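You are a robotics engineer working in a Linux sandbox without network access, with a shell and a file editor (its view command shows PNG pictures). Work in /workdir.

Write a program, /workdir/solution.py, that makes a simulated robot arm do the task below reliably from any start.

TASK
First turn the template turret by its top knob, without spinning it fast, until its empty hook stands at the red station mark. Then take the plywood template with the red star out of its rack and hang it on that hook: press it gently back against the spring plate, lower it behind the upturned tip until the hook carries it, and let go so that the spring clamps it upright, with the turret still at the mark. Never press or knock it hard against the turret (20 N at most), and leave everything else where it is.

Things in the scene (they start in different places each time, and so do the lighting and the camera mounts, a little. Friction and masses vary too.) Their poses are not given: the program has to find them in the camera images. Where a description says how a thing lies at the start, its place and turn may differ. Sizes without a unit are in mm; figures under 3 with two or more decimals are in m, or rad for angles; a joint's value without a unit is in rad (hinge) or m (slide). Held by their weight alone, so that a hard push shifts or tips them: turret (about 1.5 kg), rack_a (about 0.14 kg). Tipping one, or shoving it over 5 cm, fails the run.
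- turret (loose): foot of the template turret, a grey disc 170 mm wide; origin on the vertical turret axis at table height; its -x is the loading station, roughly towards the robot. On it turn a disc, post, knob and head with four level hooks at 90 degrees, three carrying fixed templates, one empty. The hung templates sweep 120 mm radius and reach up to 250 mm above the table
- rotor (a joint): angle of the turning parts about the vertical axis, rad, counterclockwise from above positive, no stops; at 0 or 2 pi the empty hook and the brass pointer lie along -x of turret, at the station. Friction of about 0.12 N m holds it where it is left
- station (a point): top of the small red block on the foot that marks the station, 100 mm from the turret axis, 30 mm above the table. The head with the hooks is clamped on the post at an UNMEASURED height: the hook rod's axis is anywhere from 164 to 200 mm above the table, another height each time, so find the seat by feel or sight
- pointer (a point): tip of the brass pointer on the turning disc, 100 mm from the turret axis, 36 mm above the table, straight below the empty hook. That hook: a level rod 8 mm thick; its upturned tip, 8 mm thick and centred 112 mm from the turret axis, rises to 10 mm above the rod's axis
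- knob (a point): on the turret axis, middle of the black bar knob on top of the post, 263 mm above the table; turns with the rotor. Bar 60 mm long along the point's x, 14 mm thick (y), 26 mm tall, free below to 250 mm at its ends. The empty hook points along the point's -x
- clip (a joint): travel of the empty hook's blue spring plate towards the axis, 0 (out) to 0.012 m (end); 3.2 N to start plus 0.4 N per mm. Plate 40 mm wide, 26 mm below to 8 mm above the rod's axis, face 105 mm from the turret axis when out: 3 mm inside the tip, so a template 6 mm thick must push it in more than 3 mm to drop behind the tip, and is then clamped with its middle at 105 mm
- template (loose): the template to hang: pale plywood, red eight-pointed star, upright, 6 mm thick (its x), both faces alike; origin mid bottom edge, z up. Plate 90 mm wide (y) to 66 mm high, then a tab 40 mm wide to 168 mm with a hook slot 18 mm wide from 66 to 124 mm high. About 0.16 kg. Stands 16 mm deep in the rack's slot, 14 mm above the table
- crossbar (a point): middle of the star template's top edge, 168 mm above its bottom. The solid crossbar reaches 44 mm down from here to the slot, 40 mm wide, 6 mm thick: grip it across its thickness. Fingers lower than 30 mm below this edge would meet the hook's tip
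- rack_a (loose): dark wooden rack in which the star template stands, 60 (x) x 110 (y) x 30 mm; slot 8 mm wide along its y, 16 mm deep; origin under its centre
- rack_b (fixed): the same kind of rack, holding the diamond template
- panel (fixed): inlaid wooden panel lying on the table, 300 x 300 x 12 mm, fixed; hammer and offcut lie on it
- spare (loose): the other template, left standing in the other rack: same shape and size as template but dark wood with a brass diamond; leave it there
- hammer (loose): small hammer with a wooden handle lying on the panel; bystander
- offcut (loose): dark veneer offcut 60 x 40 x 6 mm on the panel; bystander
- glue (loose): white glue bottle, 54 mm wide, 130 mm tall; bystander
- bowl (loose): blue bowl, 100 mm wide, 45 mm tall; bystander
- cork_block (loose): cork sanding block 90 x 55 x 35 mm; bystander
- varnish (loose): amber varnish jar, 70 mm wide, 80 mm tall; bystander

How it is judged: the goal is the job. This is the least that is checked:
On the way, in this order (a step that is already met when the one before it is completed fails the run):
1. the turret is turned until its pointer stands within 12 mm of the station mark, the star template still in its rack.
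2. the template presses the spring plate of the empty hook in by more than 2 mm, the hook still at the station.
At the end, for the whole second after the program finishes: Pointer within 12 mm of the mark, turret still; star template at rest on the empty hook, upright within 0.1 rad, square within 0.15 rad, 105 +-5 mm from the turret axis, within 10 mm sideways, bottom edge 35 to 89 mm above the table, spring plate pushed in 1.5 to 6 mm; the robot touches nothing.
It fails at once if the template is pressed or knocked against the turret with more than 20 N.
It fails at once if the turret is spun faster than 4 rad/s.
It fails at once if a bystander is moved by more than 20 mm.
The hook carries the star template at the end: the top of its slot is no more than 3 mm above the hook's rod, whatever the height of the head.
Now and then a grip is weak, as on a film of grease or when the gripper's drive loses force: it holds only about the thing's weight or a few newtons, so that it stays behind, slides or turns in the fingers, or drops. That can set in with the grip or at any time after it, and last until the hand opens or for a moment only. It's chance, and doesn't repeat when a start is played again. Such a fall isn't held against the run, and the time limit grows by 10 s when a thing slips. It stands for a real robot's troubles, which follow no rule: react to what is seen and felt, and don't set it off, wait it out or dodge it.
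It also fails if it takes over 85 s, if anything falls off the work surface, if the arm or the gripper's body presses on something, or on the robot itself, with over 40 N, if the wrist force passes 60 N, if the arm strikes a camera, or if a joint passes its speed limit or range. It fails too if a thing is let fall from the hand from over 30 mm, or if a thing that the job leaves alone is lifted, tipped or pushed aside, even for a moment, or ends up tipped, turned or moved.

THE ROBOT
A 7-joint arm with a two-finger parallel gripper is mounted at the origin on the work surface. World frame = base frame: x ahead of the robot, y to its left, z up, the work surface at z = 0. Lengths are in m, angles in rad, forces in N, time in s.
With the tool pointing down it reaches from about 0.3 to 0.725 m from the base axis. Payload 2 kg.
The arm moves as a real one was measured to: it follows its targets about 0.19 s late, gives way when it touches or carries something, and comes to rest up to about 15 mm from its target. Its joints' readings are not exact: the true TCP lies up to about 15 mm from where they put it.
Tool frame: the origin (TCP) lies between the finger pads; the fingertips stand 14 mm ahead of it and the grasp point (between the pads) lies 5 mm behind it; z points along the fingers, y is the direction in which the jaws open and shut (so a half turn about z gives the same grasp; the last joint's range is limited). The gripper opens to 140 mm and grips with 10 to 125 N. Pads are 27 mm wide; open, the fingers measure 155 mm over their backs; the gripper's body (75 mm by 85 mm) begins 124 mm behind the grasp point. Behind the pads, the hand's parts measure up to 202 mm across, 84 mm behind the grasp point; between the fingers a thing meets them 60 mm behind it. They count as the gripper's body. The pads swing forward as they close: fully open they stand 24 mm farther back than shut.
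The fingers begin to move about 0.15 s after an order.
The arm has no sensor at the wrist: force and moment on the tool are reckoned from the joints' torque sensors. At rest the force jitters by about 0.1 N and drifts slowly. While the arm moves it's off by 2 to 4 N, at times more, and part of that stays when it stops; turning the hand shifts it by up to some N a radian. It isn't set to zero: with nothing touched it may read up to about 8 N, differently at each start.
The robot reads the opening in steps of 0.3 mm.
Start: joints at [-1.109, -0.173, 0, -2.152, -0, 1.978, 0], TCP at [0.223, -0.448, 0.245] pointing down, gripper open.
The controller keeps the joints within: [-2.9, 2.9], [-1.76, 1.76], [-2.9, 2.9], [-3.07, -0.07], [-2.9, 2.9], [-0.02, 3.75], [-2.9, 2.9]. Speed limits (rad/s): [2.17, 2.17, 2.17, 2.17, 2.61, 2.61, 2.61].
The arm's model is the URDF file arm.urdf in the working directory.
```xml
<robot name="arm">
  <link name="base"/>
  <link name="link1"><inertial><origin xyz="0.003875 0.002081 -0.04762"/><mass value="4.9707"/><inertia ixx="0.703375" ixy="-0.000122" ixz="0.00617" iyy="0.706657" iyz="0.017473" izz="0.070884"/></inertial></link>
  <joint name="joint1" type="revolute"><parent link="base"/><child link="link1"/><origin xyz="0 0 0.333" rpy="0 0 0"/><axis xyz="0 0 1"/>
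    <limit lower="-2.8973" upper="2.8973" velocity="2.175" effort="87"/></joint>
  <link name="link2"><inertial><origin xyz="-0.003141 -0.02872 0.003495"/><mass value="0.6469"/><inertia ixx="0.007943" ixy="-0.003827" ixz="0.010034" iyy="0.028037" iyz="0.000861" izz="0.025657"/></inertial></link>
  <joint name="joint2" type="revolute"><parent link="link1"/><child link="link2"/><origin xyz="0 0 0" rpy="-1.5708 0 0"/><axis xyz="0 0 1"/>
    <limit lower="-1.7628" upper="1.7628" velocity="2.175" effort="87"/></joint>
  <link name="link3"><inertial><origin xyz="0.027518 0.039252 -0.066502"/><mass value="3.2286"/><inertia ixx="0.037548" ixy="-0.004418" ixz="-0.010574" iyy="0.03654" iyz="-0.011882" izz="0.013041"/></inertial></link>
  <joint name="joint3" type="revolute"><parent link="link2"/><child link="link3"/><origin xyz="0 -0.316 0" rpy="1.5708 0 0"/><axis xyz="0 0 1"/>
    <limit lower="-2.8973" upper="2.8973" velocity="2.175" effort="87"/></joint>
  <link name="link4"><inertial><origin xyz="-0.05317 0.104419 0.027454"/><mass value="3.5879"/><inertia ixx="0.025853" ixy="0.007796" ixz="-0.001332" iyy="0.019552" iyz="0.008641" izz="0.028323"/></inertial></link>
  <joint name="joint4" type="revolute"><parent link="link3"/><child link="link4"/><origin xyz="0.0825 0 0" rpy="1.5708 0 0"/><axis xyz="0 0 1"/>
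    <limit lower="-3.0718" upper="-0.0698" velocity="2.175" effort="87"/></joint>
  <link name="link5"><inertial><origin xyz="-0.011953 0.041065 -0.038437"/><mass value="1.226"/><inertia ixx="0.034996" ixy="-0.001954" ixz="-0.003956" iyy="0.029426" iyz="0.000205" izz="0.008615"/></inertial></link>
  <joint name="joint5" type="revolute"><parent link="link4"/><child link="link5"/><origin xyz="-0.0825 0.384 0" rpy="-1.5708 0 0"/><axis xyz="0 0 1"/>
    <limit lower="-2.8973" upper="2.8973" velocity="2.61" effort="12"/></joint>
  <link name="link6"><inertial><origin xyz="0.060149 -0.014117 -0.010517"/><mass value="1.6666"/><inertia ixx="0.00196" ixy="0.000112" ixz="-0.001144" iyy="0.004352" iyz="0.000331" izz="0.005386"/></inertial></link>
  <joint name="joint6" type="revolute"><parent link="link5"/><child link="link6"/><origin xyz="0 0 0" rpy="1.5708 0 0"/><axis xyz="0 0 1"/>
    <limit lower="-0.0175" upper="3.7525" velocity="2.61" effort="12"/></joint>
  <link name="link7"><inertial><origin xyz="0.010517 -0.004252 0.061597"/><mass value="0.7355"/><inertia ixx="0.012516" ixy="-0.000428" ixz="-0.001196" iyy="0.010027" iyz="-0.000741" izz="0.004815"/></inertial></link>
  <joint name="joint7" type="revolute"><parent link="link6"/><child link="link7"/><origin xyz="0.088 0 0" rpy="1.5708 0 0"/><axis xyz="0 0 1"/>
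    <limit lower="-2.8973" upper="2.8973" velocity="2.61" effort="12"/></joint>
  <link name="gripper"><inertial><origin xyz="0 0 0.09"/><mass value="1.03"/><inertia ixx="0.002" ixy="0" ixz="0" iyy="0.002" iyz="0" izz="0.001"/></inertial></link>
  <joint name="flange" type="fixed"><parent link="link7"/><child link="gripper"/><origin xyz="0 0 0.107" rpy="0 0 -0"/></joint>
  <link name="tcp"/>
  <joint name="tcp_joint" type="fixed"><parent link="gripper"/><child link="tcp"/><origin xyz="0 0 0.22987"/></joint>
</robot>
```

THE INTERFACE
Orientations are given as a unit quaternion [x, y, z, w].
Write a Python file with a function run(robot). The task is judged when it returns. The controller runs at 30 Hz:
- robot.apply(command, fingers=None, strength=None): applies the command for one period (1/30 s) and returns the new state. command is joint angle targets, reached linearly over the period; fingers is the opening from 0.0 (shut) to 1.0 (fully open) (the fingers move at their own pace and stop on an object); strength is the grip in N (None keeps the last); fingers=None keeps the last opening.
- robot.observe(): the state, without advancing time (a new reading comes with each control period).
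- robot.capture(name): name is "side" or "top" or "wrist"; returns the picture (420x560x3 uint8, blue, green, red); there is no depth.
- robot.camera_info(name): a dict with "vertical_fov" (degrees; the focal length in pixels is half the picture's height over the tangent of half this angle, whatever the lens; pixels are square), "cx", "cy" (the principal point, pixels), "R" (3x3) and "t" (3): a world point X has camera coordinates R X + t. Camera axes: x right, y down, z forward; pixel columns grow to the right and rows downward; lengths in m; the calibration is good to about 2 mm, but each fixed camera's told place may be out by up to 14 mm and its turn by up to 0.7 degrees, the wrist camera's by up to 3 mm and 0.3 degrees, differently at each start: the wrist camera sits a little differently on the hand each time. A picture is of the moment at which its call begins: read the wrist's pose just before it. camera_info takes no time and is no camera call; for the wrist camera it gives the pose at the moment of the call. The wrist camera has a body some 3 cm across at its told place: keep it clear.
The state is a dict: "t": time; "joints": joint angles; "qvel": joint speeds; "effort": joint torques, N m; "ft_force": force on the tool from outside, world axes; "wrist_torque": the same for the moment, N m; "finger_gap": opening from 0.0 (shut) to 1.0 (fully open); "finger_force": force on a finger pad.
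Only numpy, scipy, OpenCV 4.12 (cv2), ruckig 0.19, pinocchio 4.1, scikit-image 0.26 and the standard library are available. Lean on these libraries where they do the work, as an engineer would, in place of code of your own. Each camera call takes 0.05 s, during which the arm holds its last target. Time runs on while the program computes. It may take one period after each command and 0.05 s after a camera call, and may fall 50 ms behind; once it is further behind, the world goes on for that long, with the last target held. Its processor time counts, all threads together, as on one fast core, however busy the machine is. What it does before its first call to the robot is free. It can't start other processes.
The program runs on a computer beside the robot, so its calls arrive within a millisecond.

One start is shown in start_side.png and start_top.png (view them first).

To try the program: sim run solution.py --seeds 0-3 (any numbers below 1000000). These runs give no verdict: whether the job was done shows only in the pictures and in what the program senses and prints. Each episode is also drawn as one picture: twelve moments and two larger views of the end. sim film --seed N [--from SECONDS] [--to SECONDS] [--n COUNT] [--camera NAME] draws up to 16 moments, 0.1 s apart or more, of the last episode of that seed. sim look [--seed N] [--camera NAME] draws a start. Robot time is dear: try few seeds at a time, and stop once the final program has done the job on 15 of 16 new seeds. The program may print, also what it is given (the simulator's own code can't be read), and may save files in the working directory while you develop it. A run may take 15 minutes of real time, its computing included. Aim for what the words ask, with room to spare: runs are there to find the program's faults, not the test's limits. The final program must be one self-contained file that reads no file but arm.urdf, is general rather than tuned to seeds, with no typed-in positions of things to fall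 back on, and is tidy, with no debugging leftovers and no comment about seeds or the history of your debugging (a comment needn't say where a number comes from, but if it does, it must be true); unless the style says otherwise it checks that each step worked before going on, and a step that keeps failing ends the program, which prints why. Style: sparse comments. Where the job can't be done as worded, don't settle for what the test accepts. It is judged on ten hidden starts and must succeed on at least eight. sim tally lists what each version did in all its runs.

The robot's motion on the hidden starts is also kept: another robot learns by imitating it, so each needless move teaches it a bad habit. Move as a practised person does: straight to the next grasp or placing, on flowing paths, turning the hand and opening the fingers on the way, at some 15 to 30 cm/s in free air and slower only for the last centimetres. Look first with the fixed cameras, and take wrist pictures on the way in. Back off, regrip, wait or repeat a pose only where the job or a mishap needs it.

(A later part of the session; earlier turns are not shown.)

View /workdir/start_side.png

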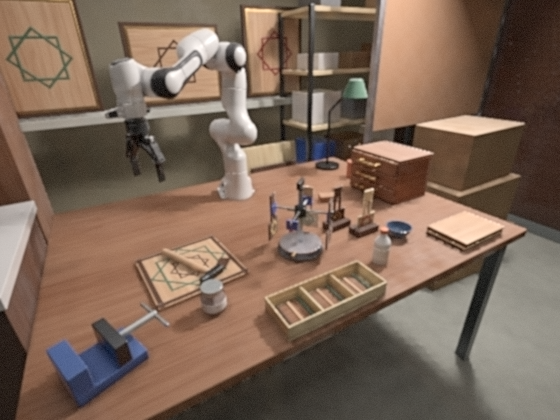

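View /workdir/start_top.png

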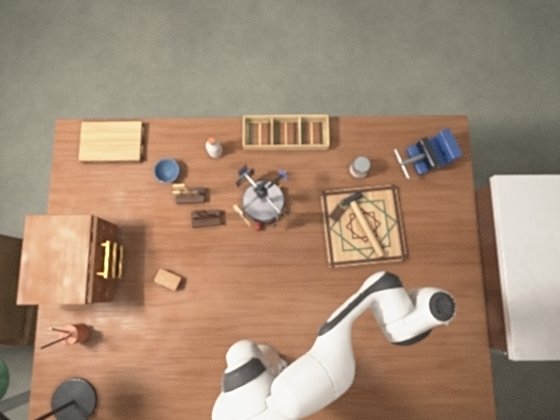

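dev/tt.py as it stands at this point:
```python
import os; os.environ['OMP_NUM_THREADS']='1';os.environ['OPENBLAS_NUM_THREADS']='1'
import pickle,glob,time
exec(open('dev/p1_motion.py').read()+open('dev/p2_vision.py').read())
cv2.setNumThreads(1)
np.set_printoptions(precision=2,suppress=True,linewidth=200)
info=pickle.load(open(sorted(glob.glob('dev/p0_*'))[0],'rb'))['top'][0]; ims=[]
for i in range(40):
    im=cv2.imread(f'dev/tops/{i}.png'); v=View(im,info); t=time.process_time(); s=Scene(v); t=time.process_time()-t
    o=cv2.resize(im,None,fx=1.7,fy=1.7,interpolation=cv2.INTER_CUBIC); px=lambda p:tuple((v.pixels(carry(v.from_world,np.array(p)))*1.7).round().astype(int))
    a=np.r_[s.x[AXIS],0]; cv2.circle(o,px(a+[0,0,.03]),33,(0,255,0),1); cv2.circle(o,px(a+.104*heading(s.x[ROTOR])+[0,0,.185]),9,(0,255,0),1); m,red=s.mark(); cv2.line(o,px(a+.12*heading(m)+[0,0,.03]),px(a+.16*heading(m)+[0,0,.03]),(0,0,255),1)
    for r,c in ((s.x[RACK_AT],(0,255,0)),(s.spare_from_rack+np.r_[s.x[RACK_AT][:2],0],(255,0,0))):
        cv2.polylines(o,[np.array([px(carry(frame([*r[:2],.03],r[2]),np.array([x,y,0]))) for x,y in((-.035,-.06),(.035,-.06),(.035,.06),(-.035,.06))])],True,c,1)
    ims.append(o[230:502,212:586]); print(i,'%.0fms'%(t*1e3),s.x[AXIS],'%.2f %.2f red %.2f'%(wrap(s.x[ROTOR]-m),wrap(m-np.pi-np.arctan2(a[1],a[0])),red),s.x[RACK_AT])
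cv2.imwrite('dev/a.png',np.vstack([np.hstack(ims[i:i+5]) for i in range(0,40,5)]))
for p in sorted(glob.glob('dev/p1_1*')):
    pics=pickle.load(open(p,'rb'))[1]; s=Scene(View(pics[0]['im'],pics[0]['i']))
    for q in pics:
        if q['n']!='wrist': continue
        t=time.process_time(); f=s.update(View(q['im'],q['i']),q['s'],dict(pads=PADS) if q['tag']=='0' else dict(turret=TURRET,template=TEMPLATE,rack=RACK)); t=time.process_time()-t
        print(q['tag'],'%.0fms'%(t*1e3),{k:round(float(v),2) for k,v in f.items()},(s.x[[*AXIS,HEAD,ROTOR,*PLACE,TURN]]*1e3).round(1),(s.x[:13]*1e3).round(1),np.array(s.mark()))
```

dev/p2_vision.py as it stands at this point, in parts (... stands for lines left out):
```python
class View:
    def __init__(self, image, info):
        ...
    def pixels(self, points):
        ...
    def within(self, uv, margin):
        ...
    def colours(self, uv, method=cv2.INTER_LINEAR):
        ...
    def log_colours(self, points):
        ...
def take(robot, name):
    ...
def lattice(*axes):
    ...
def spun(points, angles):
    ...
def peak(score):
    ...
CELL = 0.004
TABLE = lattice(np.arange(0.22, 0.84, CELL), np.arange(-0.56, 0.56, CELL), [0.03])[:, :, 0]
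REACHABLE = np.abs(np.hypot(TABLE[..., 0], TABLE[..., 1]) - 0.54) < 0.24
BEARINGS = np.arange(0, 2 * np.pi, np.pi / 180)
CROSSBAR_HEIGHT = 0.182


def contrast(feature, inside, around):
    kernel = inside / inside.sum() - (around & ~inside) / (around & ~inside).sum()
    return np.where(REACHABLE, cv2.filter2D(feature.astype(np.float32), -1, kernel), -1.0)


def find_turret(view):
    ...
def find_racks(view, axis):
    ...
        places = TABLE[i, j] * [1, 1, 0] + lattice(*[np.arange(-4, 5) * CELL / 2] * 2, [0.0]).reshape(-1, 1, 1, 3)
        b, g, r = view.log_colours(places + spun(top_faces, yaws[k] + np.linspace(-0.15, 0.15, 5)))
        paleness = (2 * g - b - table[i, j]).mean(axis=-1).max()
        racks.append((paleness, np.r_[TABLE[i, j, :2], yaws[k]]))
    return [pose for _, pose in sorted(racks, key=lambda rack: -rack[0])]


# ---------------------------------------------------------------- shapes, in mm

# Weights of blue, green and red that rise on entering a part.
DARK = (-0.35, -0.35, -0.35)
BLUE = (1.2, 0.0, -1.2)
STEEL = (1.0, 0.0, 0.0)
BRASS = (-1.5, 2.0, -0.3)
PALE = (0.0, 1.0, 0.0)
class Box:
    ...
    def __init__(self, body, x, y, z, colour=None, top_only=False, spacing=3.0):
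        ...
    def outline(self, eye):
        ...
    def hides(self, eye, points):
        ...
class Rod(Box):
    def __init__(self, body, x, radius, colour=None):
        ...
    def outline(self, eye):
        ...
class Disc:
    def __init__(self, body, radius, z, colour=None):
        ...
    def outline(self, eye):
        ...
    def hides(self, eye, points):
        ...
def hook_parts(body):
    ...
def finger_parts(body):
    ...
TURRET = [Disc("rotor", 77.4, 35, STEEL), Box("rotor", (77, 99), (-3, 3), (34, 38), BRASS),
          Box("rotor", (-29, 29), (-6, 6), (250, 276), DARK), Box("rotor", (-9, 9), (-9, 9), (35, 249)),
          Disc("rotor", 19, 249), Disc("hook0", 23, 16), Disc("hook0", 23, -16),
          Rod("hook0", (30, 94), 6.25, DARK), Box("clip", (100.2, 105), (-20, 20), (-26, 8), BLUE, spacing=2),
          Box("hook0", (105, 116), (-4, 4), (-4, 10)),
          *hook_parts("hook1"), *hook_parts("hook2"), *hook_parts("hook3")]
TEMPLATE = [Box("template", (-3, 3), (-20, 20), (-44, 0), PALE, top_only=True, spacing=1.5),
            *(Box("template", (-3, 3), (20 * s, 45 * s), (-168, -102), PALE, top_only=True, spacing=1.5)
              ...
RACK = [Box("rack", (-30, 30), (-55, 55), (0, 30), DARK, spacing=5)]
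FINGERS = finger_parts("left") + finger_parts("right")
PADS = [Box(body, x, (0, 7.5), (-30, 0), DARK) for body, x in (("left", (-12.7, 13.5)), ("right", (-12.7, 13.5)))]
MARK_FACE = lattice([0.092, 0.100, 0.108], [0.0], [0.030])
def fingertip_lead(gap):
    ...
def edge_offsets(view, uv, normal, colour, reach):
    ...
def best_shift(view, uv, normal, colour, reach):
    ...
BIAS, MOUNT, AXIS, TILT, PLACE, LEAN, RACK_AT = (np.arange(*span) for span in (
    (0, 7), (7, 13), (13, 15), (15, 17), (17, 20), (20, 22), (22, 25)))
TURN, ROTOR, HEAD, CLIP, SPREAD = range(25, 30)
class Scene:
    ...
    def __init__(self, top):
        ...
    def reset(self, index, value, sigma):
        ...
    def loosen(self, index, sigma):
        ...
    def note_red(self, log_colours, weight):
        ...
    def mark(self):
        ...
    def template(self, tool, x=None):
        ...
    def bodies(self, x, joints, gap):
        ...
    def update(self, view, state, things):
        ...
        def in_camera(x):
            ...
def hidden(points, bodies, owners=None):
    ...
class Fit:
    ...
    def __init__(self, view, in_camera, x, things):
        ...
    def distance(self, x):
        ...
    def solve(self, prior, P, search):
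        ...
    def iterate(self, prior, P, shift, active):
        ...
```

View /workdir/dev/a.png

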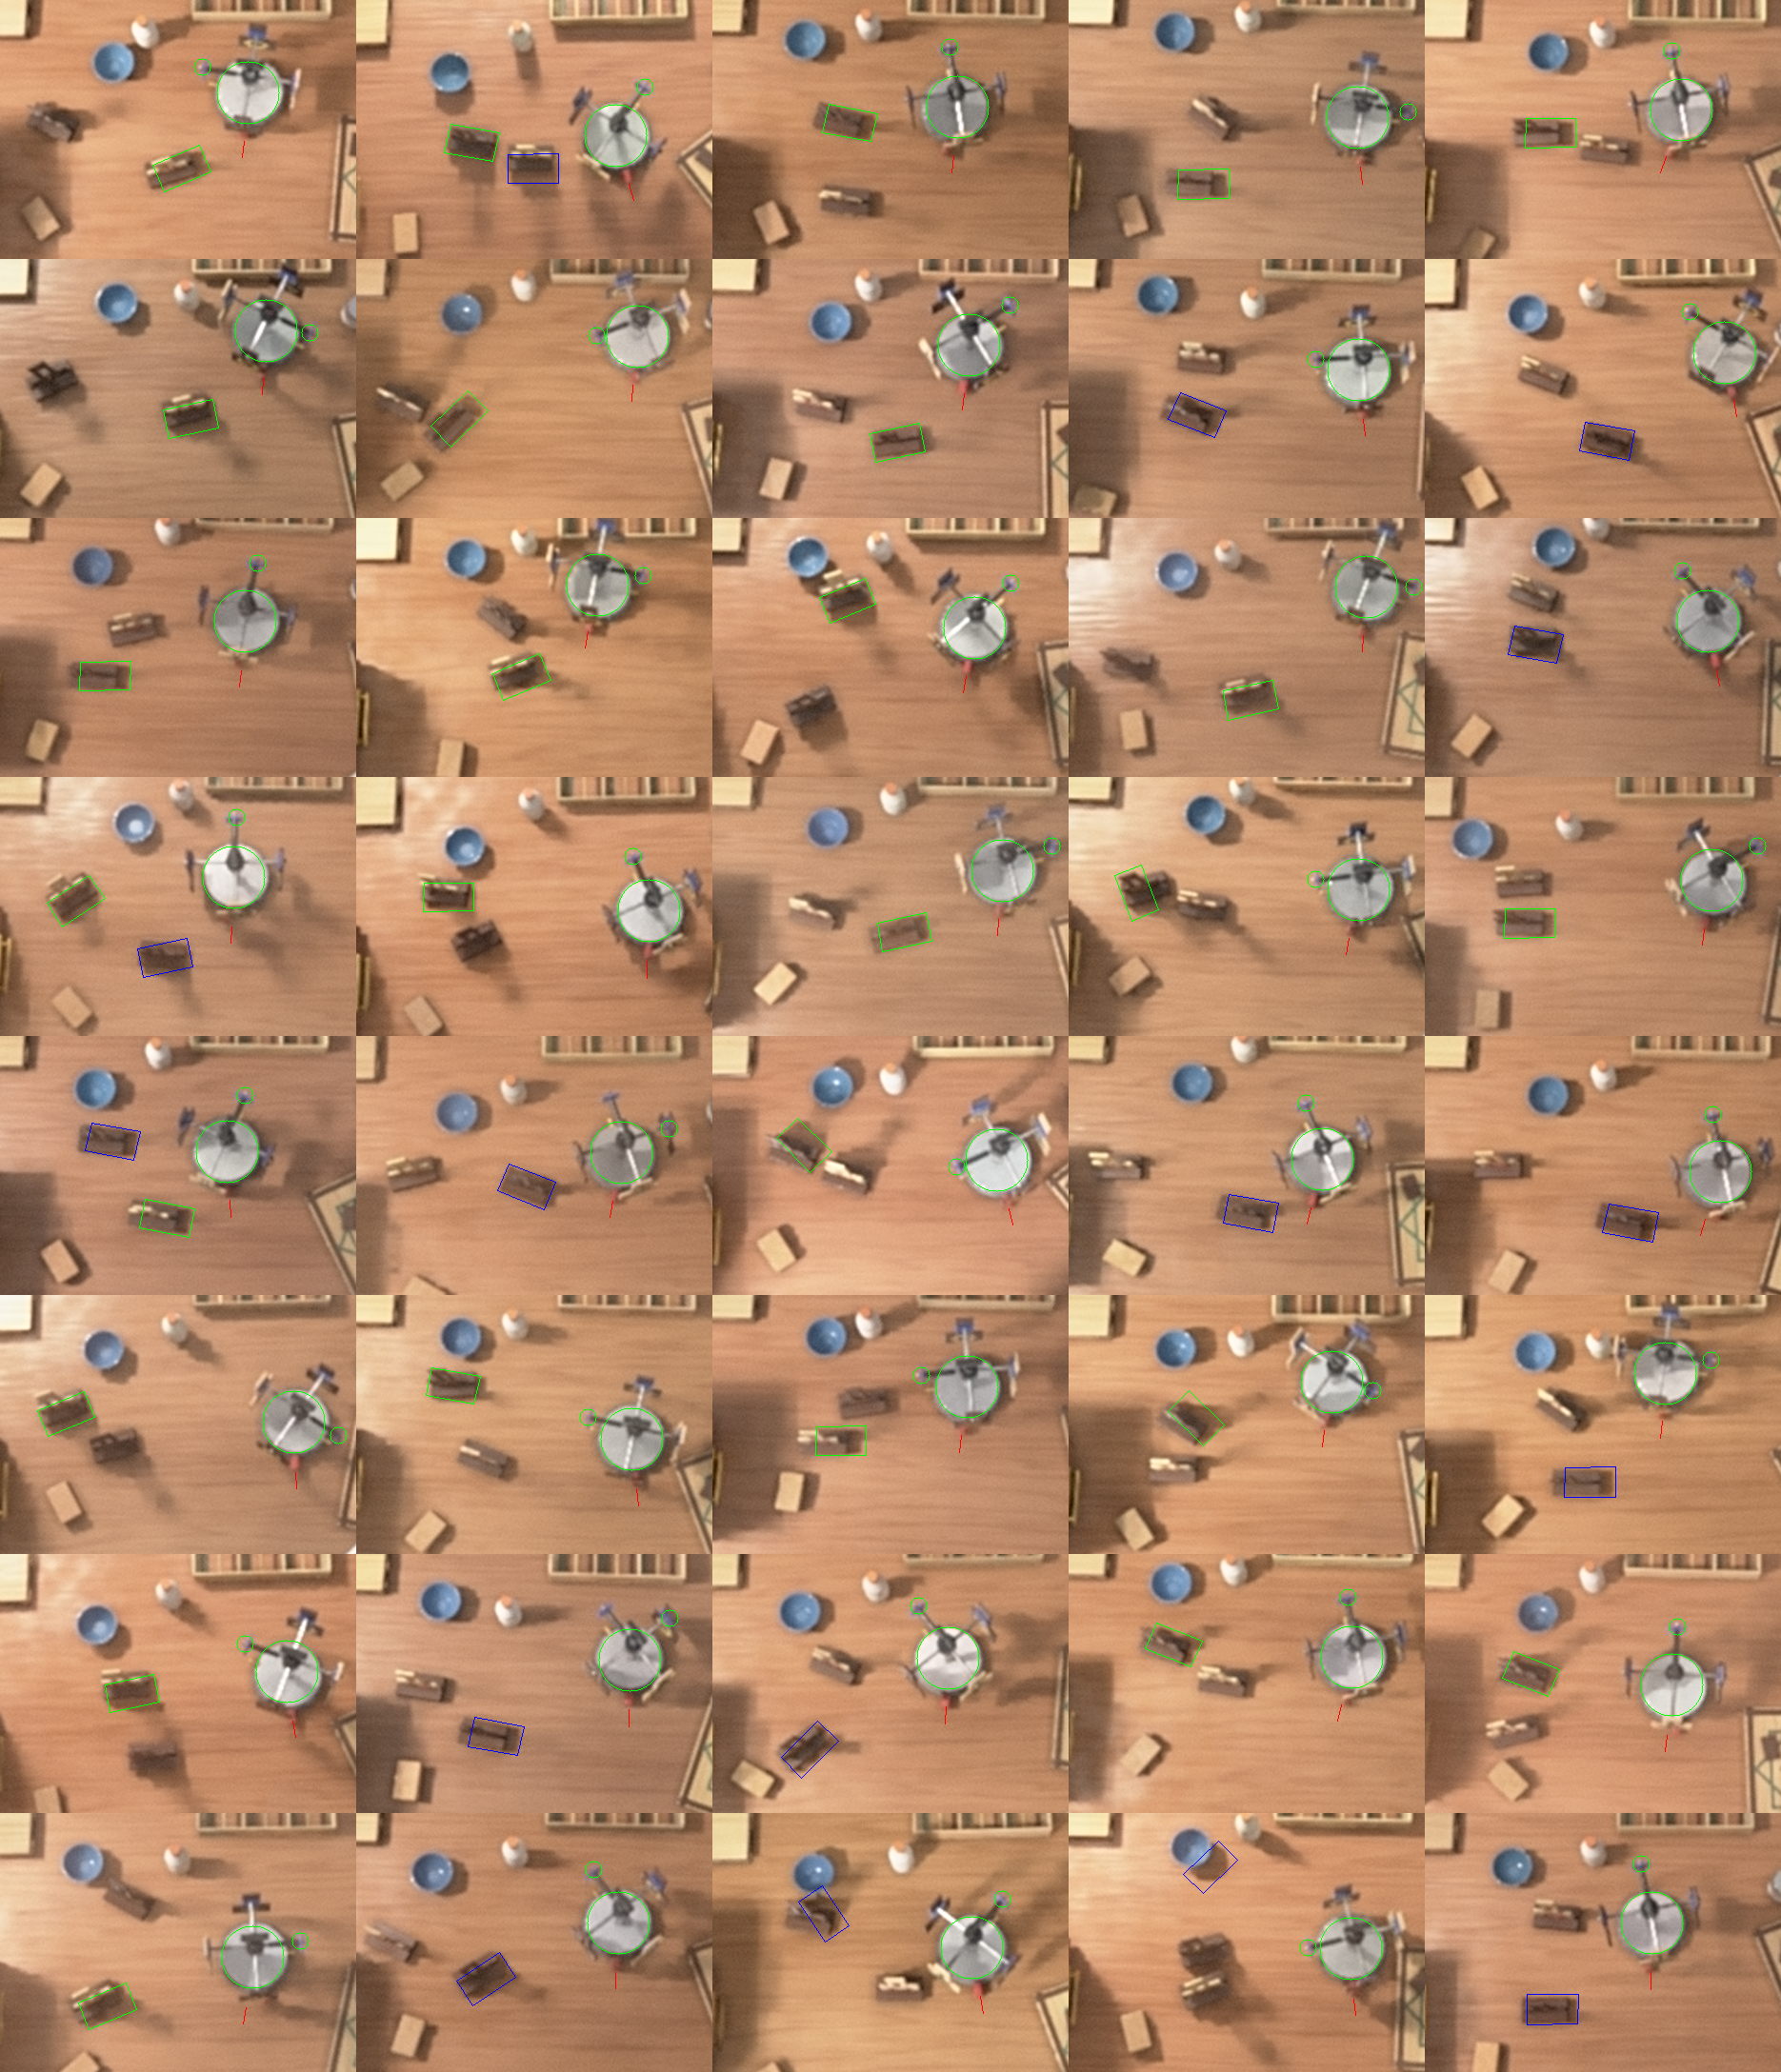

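```bash
cd /workdir; python - <<'E'
s=open('dev/p2_vision.py').read()
a=s.index("def contrast("); b=s.index("# ---------------------------------------------------------------- shapes")
s=s[:a]+'''def average(feature, footprint):
    return cv2.filter2D(feature.astype(np.float32), -1, footprint / footprint.sum())


def empty_hook(view, axes, heights):
    """The best of the given axes and the bearing of the hook with the dark sleeve and the bare blue plate."""
    angles = BEARINGS[::2]
    heads = (axes[:, None] + np.outer(heights, UP)).reshape(-1, 1, 1, 3)
    b, g, r = view.log_colours(heads + spun(lattice([0.101], np.linspace(-0.015, 0.015, 4), [0.003]), angles))
    plate = np.clip(b - r + 0.2, 0, 0.6).mean(axis=-1)
    b, g, r = view.log_colours(heads + spun(lattice(np.linspace(0.038, 0.086, 4), [-0.002, 0.002], [0.003]), angles))
    sleeve = -(r.mean(axis=-1) + r.max(axis=-1)) / 2
    plates = sum(np.roll(plate, k * len(angles) // 4, axis=1) for k in range(4))
    i, j = peak(0.5 * plates + plate + sleeve)
    return axes[i // len(heights)], angles[j]


def find_turret(view):
    """The turret's axis and the bearing of its empty hook."""
    b, g, r = view.log_colours(TABLE)
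    grey = np.exp(-((r - b) / 0.2) ** 2)
    radius = np.linalg.norm(lattice(*[np.arange(-27, 28) * CELL] * 2), axis=-1)
    score = (average(grey, radius < 0.083) - average(grey, np.abs(radius - 0.096) < 0.012)) * REACHABLE
    if score.max() < 0.3:
        raise Failure("the top camera shows no turret")
    near = lattice(*[np.arange(-2, 3) * CELL] * 2, [0.0]).reshape(-1, 3)
    return empty_hook(view, TABLE[peak(score)] * [1, 1, 0] + near, [0.170, 0.192])


def find_racks(view, axis):
    """Poses (x, y, yaw) of the rack with the pale template and of the other one."""
    colours = view.log_colours(TABLE)
    table = np.array([cv2.resize(median_filter(c[::8, ::8], 9), c.shape[::-1]) for c in colours])
    b, g, r = colours - table
    dark = np.clip(-r, 0, 0.55) * (colours[2] - colours[0] > 0.1)
    clutter = np.clip(np.maximum(np.abs(r), 2 * np.abs(r - b)), 0, 0.55)
    pale = []
    for z in (0.080, CROSSBAR_HEIGHT):
        b, g, r = view.log_colours(TABLE * [1, 1, 0] + z * UP) - table
        pale.append(np.clip(np.minimum(g + 0.3, 4 * (g - r) + 0.2), 0, 0.6) * (b - g < 0.25))
    yaws = np.arange(-np.pi / 2, np.pi / 2, np.pi / 20)
    rack, star = [], []
    for cells in np.abs(spun(lattice(*[np.arange(-20, 21) * CELL] * 2, [0.0]), -yaws)):
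        x, y = cells[:, :2].T.reshape(2, 41, 41)
        outside = np.maximum(x - 0.030, y - 0.055)
        rack.append(average(dark, (outside < 0) & (x > 0.008)) - average(clutter, np.abs(outside - 0.008) < 0.005))
        star.append(np.minimum(average(pale[0], (x < 0.003) & (np.abs(y - 0.033) < 0.011)),
                               average(pale[1], (x < 0.003) & (y < 0.019))))
    free = REACHABLE & (np.linalg.norm(TABLE[..., :2] - axis[:2], axis=-1) > 0.16)
    poses = []
    for score in (np.minimum(rack, 2 * np.array(star)) + star, np.array(rack)):
        k, i, j = peak(score * free)
        if score[k, i, j] < 0.08:
            raise Failure("the top camera does not show both racks")
        free &= np.linalg.norm(TABLE - TABLE[i, j], axis=-1) > 0.075
        poses.append(np.r_[TABLE[i, j, :2], yaws[k]])
        DBG.append((round(score[k, i, j],2), round((score * free).max(),2)))
    return poses


'''+s[b:]
open('dev/p2_vision.py','w').write(s)
s=open('dev/tt.py').read()
s=s.replace("cv2.setNum","DBG=[];cv2.setNum").replace("s.x[RACK_AT])\n","s.x[RACK_AT],np.ravel(DBG[-2:]))\n").replace("for p in sorted(glob.glob('dev/p1_1*')):","for p in []:")
open('dev/tt.py','w').write(s)
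E
python dev/tt.py
```

View /workdir/dev/a.png

```text
0 265ms [ 0.65 -0.07] -1.64 0.00 red 0.12 [0.46 0.12 0.31] [0.57 0.49 0.2  0.14]
1 267ms [ 0.54 -0.09] 2.18 0.43 red 0.32 [0.49 0.11 0.  ] [0.67 0.51 0.29 0.18]
2 262ms [ 0.61 -0.06] -2.90 0.00 red 0.07 [ 0.39  0.22 -0.16] [0.61 0.44 0.28 0.17]
3 248ms [ 0.58 -0.17] 1.68 0.00 red 0.08 [ 0.58  0.18 -0.63] [0.59 0.5  0.23 0.15]
4 242ms [ 0.6  -0.09] -2.60 -0.18 red 0.10 [ 0.51  0.11 -0.16] [0.57 0.52 0.26 0.12]
5 248ms [ 0.7  -0.12] 1.23 0.06 red 0.15 [0.51 0.08 0.16] [0.55 0.52 0.24 0.2 ]
6 296ms [ 0.68 -0.15] -1.12 0.11 red 0.21 [ 0.52  0.41 -0.47] [0.67 0.47 0.25 0.14]
7 341ms [ 0.66 -0.09] 2.20 0.02 red 0.35 [ 0.52  0.28 -0.31] [0.65 0.57 0.25 0.15]
8 283ms [ 0.6  -0.17] -1.60 0.34 red 0.19 [ 0.63  0.21 -0.16] [0.66 0.46 0.27 0.18]
9 247ms [ 0.64 -0.19] -2.32 0.44 red 0.25 [ 0.32  0.37 -1.1 ] [0.49 0.45 0.3  0.25]
10 247ms [ 0.62 -0.06] 2.96 0.00 red 0.03 [0.6  0.21 0.16] [0.51 0.48 0.25 0.12]
11 252ms [ 0.71 -0.05] 1.53 -0.13 red 0.10 [0.5  0.16 0.31] [0.57 0.53 0.25 0.13]
12 243ms [ 0.6 -0.1] 2.40 -0.00 red 0.32 [0.7  0.22 0.31] [0.6  0.56 0.24 0.16]
13 249ms [ 0.7  -0.19] 1.24 0.18 red 0.11 [0.45 0.11 0.16] [0.55 0.49 0.23 0.15]
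14 250ms [ 0.62 -0.15] -2.60 0.40 red 0.34 [ 0.69  0.27 -0.31] [0.54 0.48 0.29 0.22]
15 283ms [ 0.63 -0.04] 3.13 0.00 red 0.03 [0.59 0.36 0.63] [0.58 0.49 0.27 0.22]
16 315ms [ 0.54 -0.17] -2.71 0.26 red 0.25 [ 0.6   0.33 -0.16] [0.53 0.43 0.27 0.26]
17 285ms [ 0.64 -0.17] 1.88 0.13 red 0.16 [0.37 0.35 1.1 ] [0.6  0.59 0.23 0.2 ]
18 250ms [ 0.6  -0.17] -1.24 0.08 red 0.17 [ 0.56  0.22 -0.16] [0.55 0.44 0.24 0.16]
19 251ms [ 0.62 -0.16] 2.22 0.06 red 0.24 [0.62 0.3  0.  ] [0.47 0.45 0.23 0.17]
20 288ms [ 0.59 -0.02] 2.68 0.07 red 0.13 [ 0.44  0.16 -0.16] [0.69 0.49 0.31 0.16]
21 278ms [ 0.58 -0.11] 2.01 -0.01 red 0.22 [ 0.54 -0.5   0.31] [0.5  0.47 0.27 0.23]
22 248ms [ 0.57 -0.15] -1.39 0.50 red 0.14 [ 0.53  0.2  -0.47] [0.7  0.57 0.2  0.15]
23 284ms [ 0.57 -0.08] -2.56 -0.09 red 0.30 [ 0.34  0.37 -0.63] [0.57 0.49 0.26 0.17]
24 347ms [ 0.54 -0.18] -2.58 0.00 red 0.04 [0.3 0.3 1.1] [0.55 0.48 0.3  0.23]
25 361ms [ 0.56 -0.18] 1.00 0.32 red 0.27 [0.6  0.38 0.31] [0.54 0.45 0.24 0.22]
26 360ms [ 0.52 -0.13] -1.85 0.32 red 0.15 [ 0.48  0.22 -0.47] [0.54 0.53 0.29 0.16]
27 359ms [ 0.65 -0.08] -1.37 -0.00 red 0.11 [0.39 0.31 1.41] [0.59 0.53 0.23 0.21]
28 348ms [ 0.66 -0.11] 1.14 -0.03 red 0.19 [0.45 0.27 0.  ] [0.56 0.48 0.21 0.15]
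29 254ms [ 0.68 -0.05] 1.54 0.00 red 0.06 [ 0.6   0.21 -0.63] [0.68 0.6  0.28 0.15]
30 315ms [ 0.58 -0.16] -2.02 0.37 red 0.19 [0.56 0.23 0.  ] [0.58 0.45 0.23 0.21]
31 340ms [ 0.61 -0.13] 2.23 0.17 red 0.24 [ 0.32 -0.28  1.1 ] [0.52 0.51 0.28 0.19]
32 337ms [ 0.62 -0.04] -2.46 0.01 red 0.25 [ 0.6   0.24 -0.47] [0.59 0.5  0.26 0.15]
33 274ms [ 0.62 -0.16] -2.64 0.00 red 0.06 [ 0.56  0.16 -0.16] [0.6  0.45 0.25 0.18]
34 335ms [ 0.55 -0.07] -3.12 0.00 red 0.05 [0.44 0.32 0.16] [0.6  0.52 0.24 0.15]
35 330ms [ 0.51 -0.08] 1.86 0.00 red 0.05 [0.42 0.3  0.47] [0.54 0.44 0.29 0.14]
36 290ms [ 0.6 -0.1] -2.49 0.11 red 0.20 [0.33 0.37 1.41] [0.62 0.44 0.26 0.12]
37 294ms [ 0.54 -0.09] 2.29 0.32 red 0.37 [0.44 0.08 0.  ] [0.6  0.48 0.19 0.15]
38 292ms [ 0.54 -0.14] -1.48 0.38 red 0.14 [0.44 0.2  0.31] [0.53 0.5  0.22 0.21]
39 295ms [ 0.6  -0.02] -2.94 0.00 red 0.05 [ 0.28  0.35 -1.41] [0.59 0.55 0.32 0.26]
```

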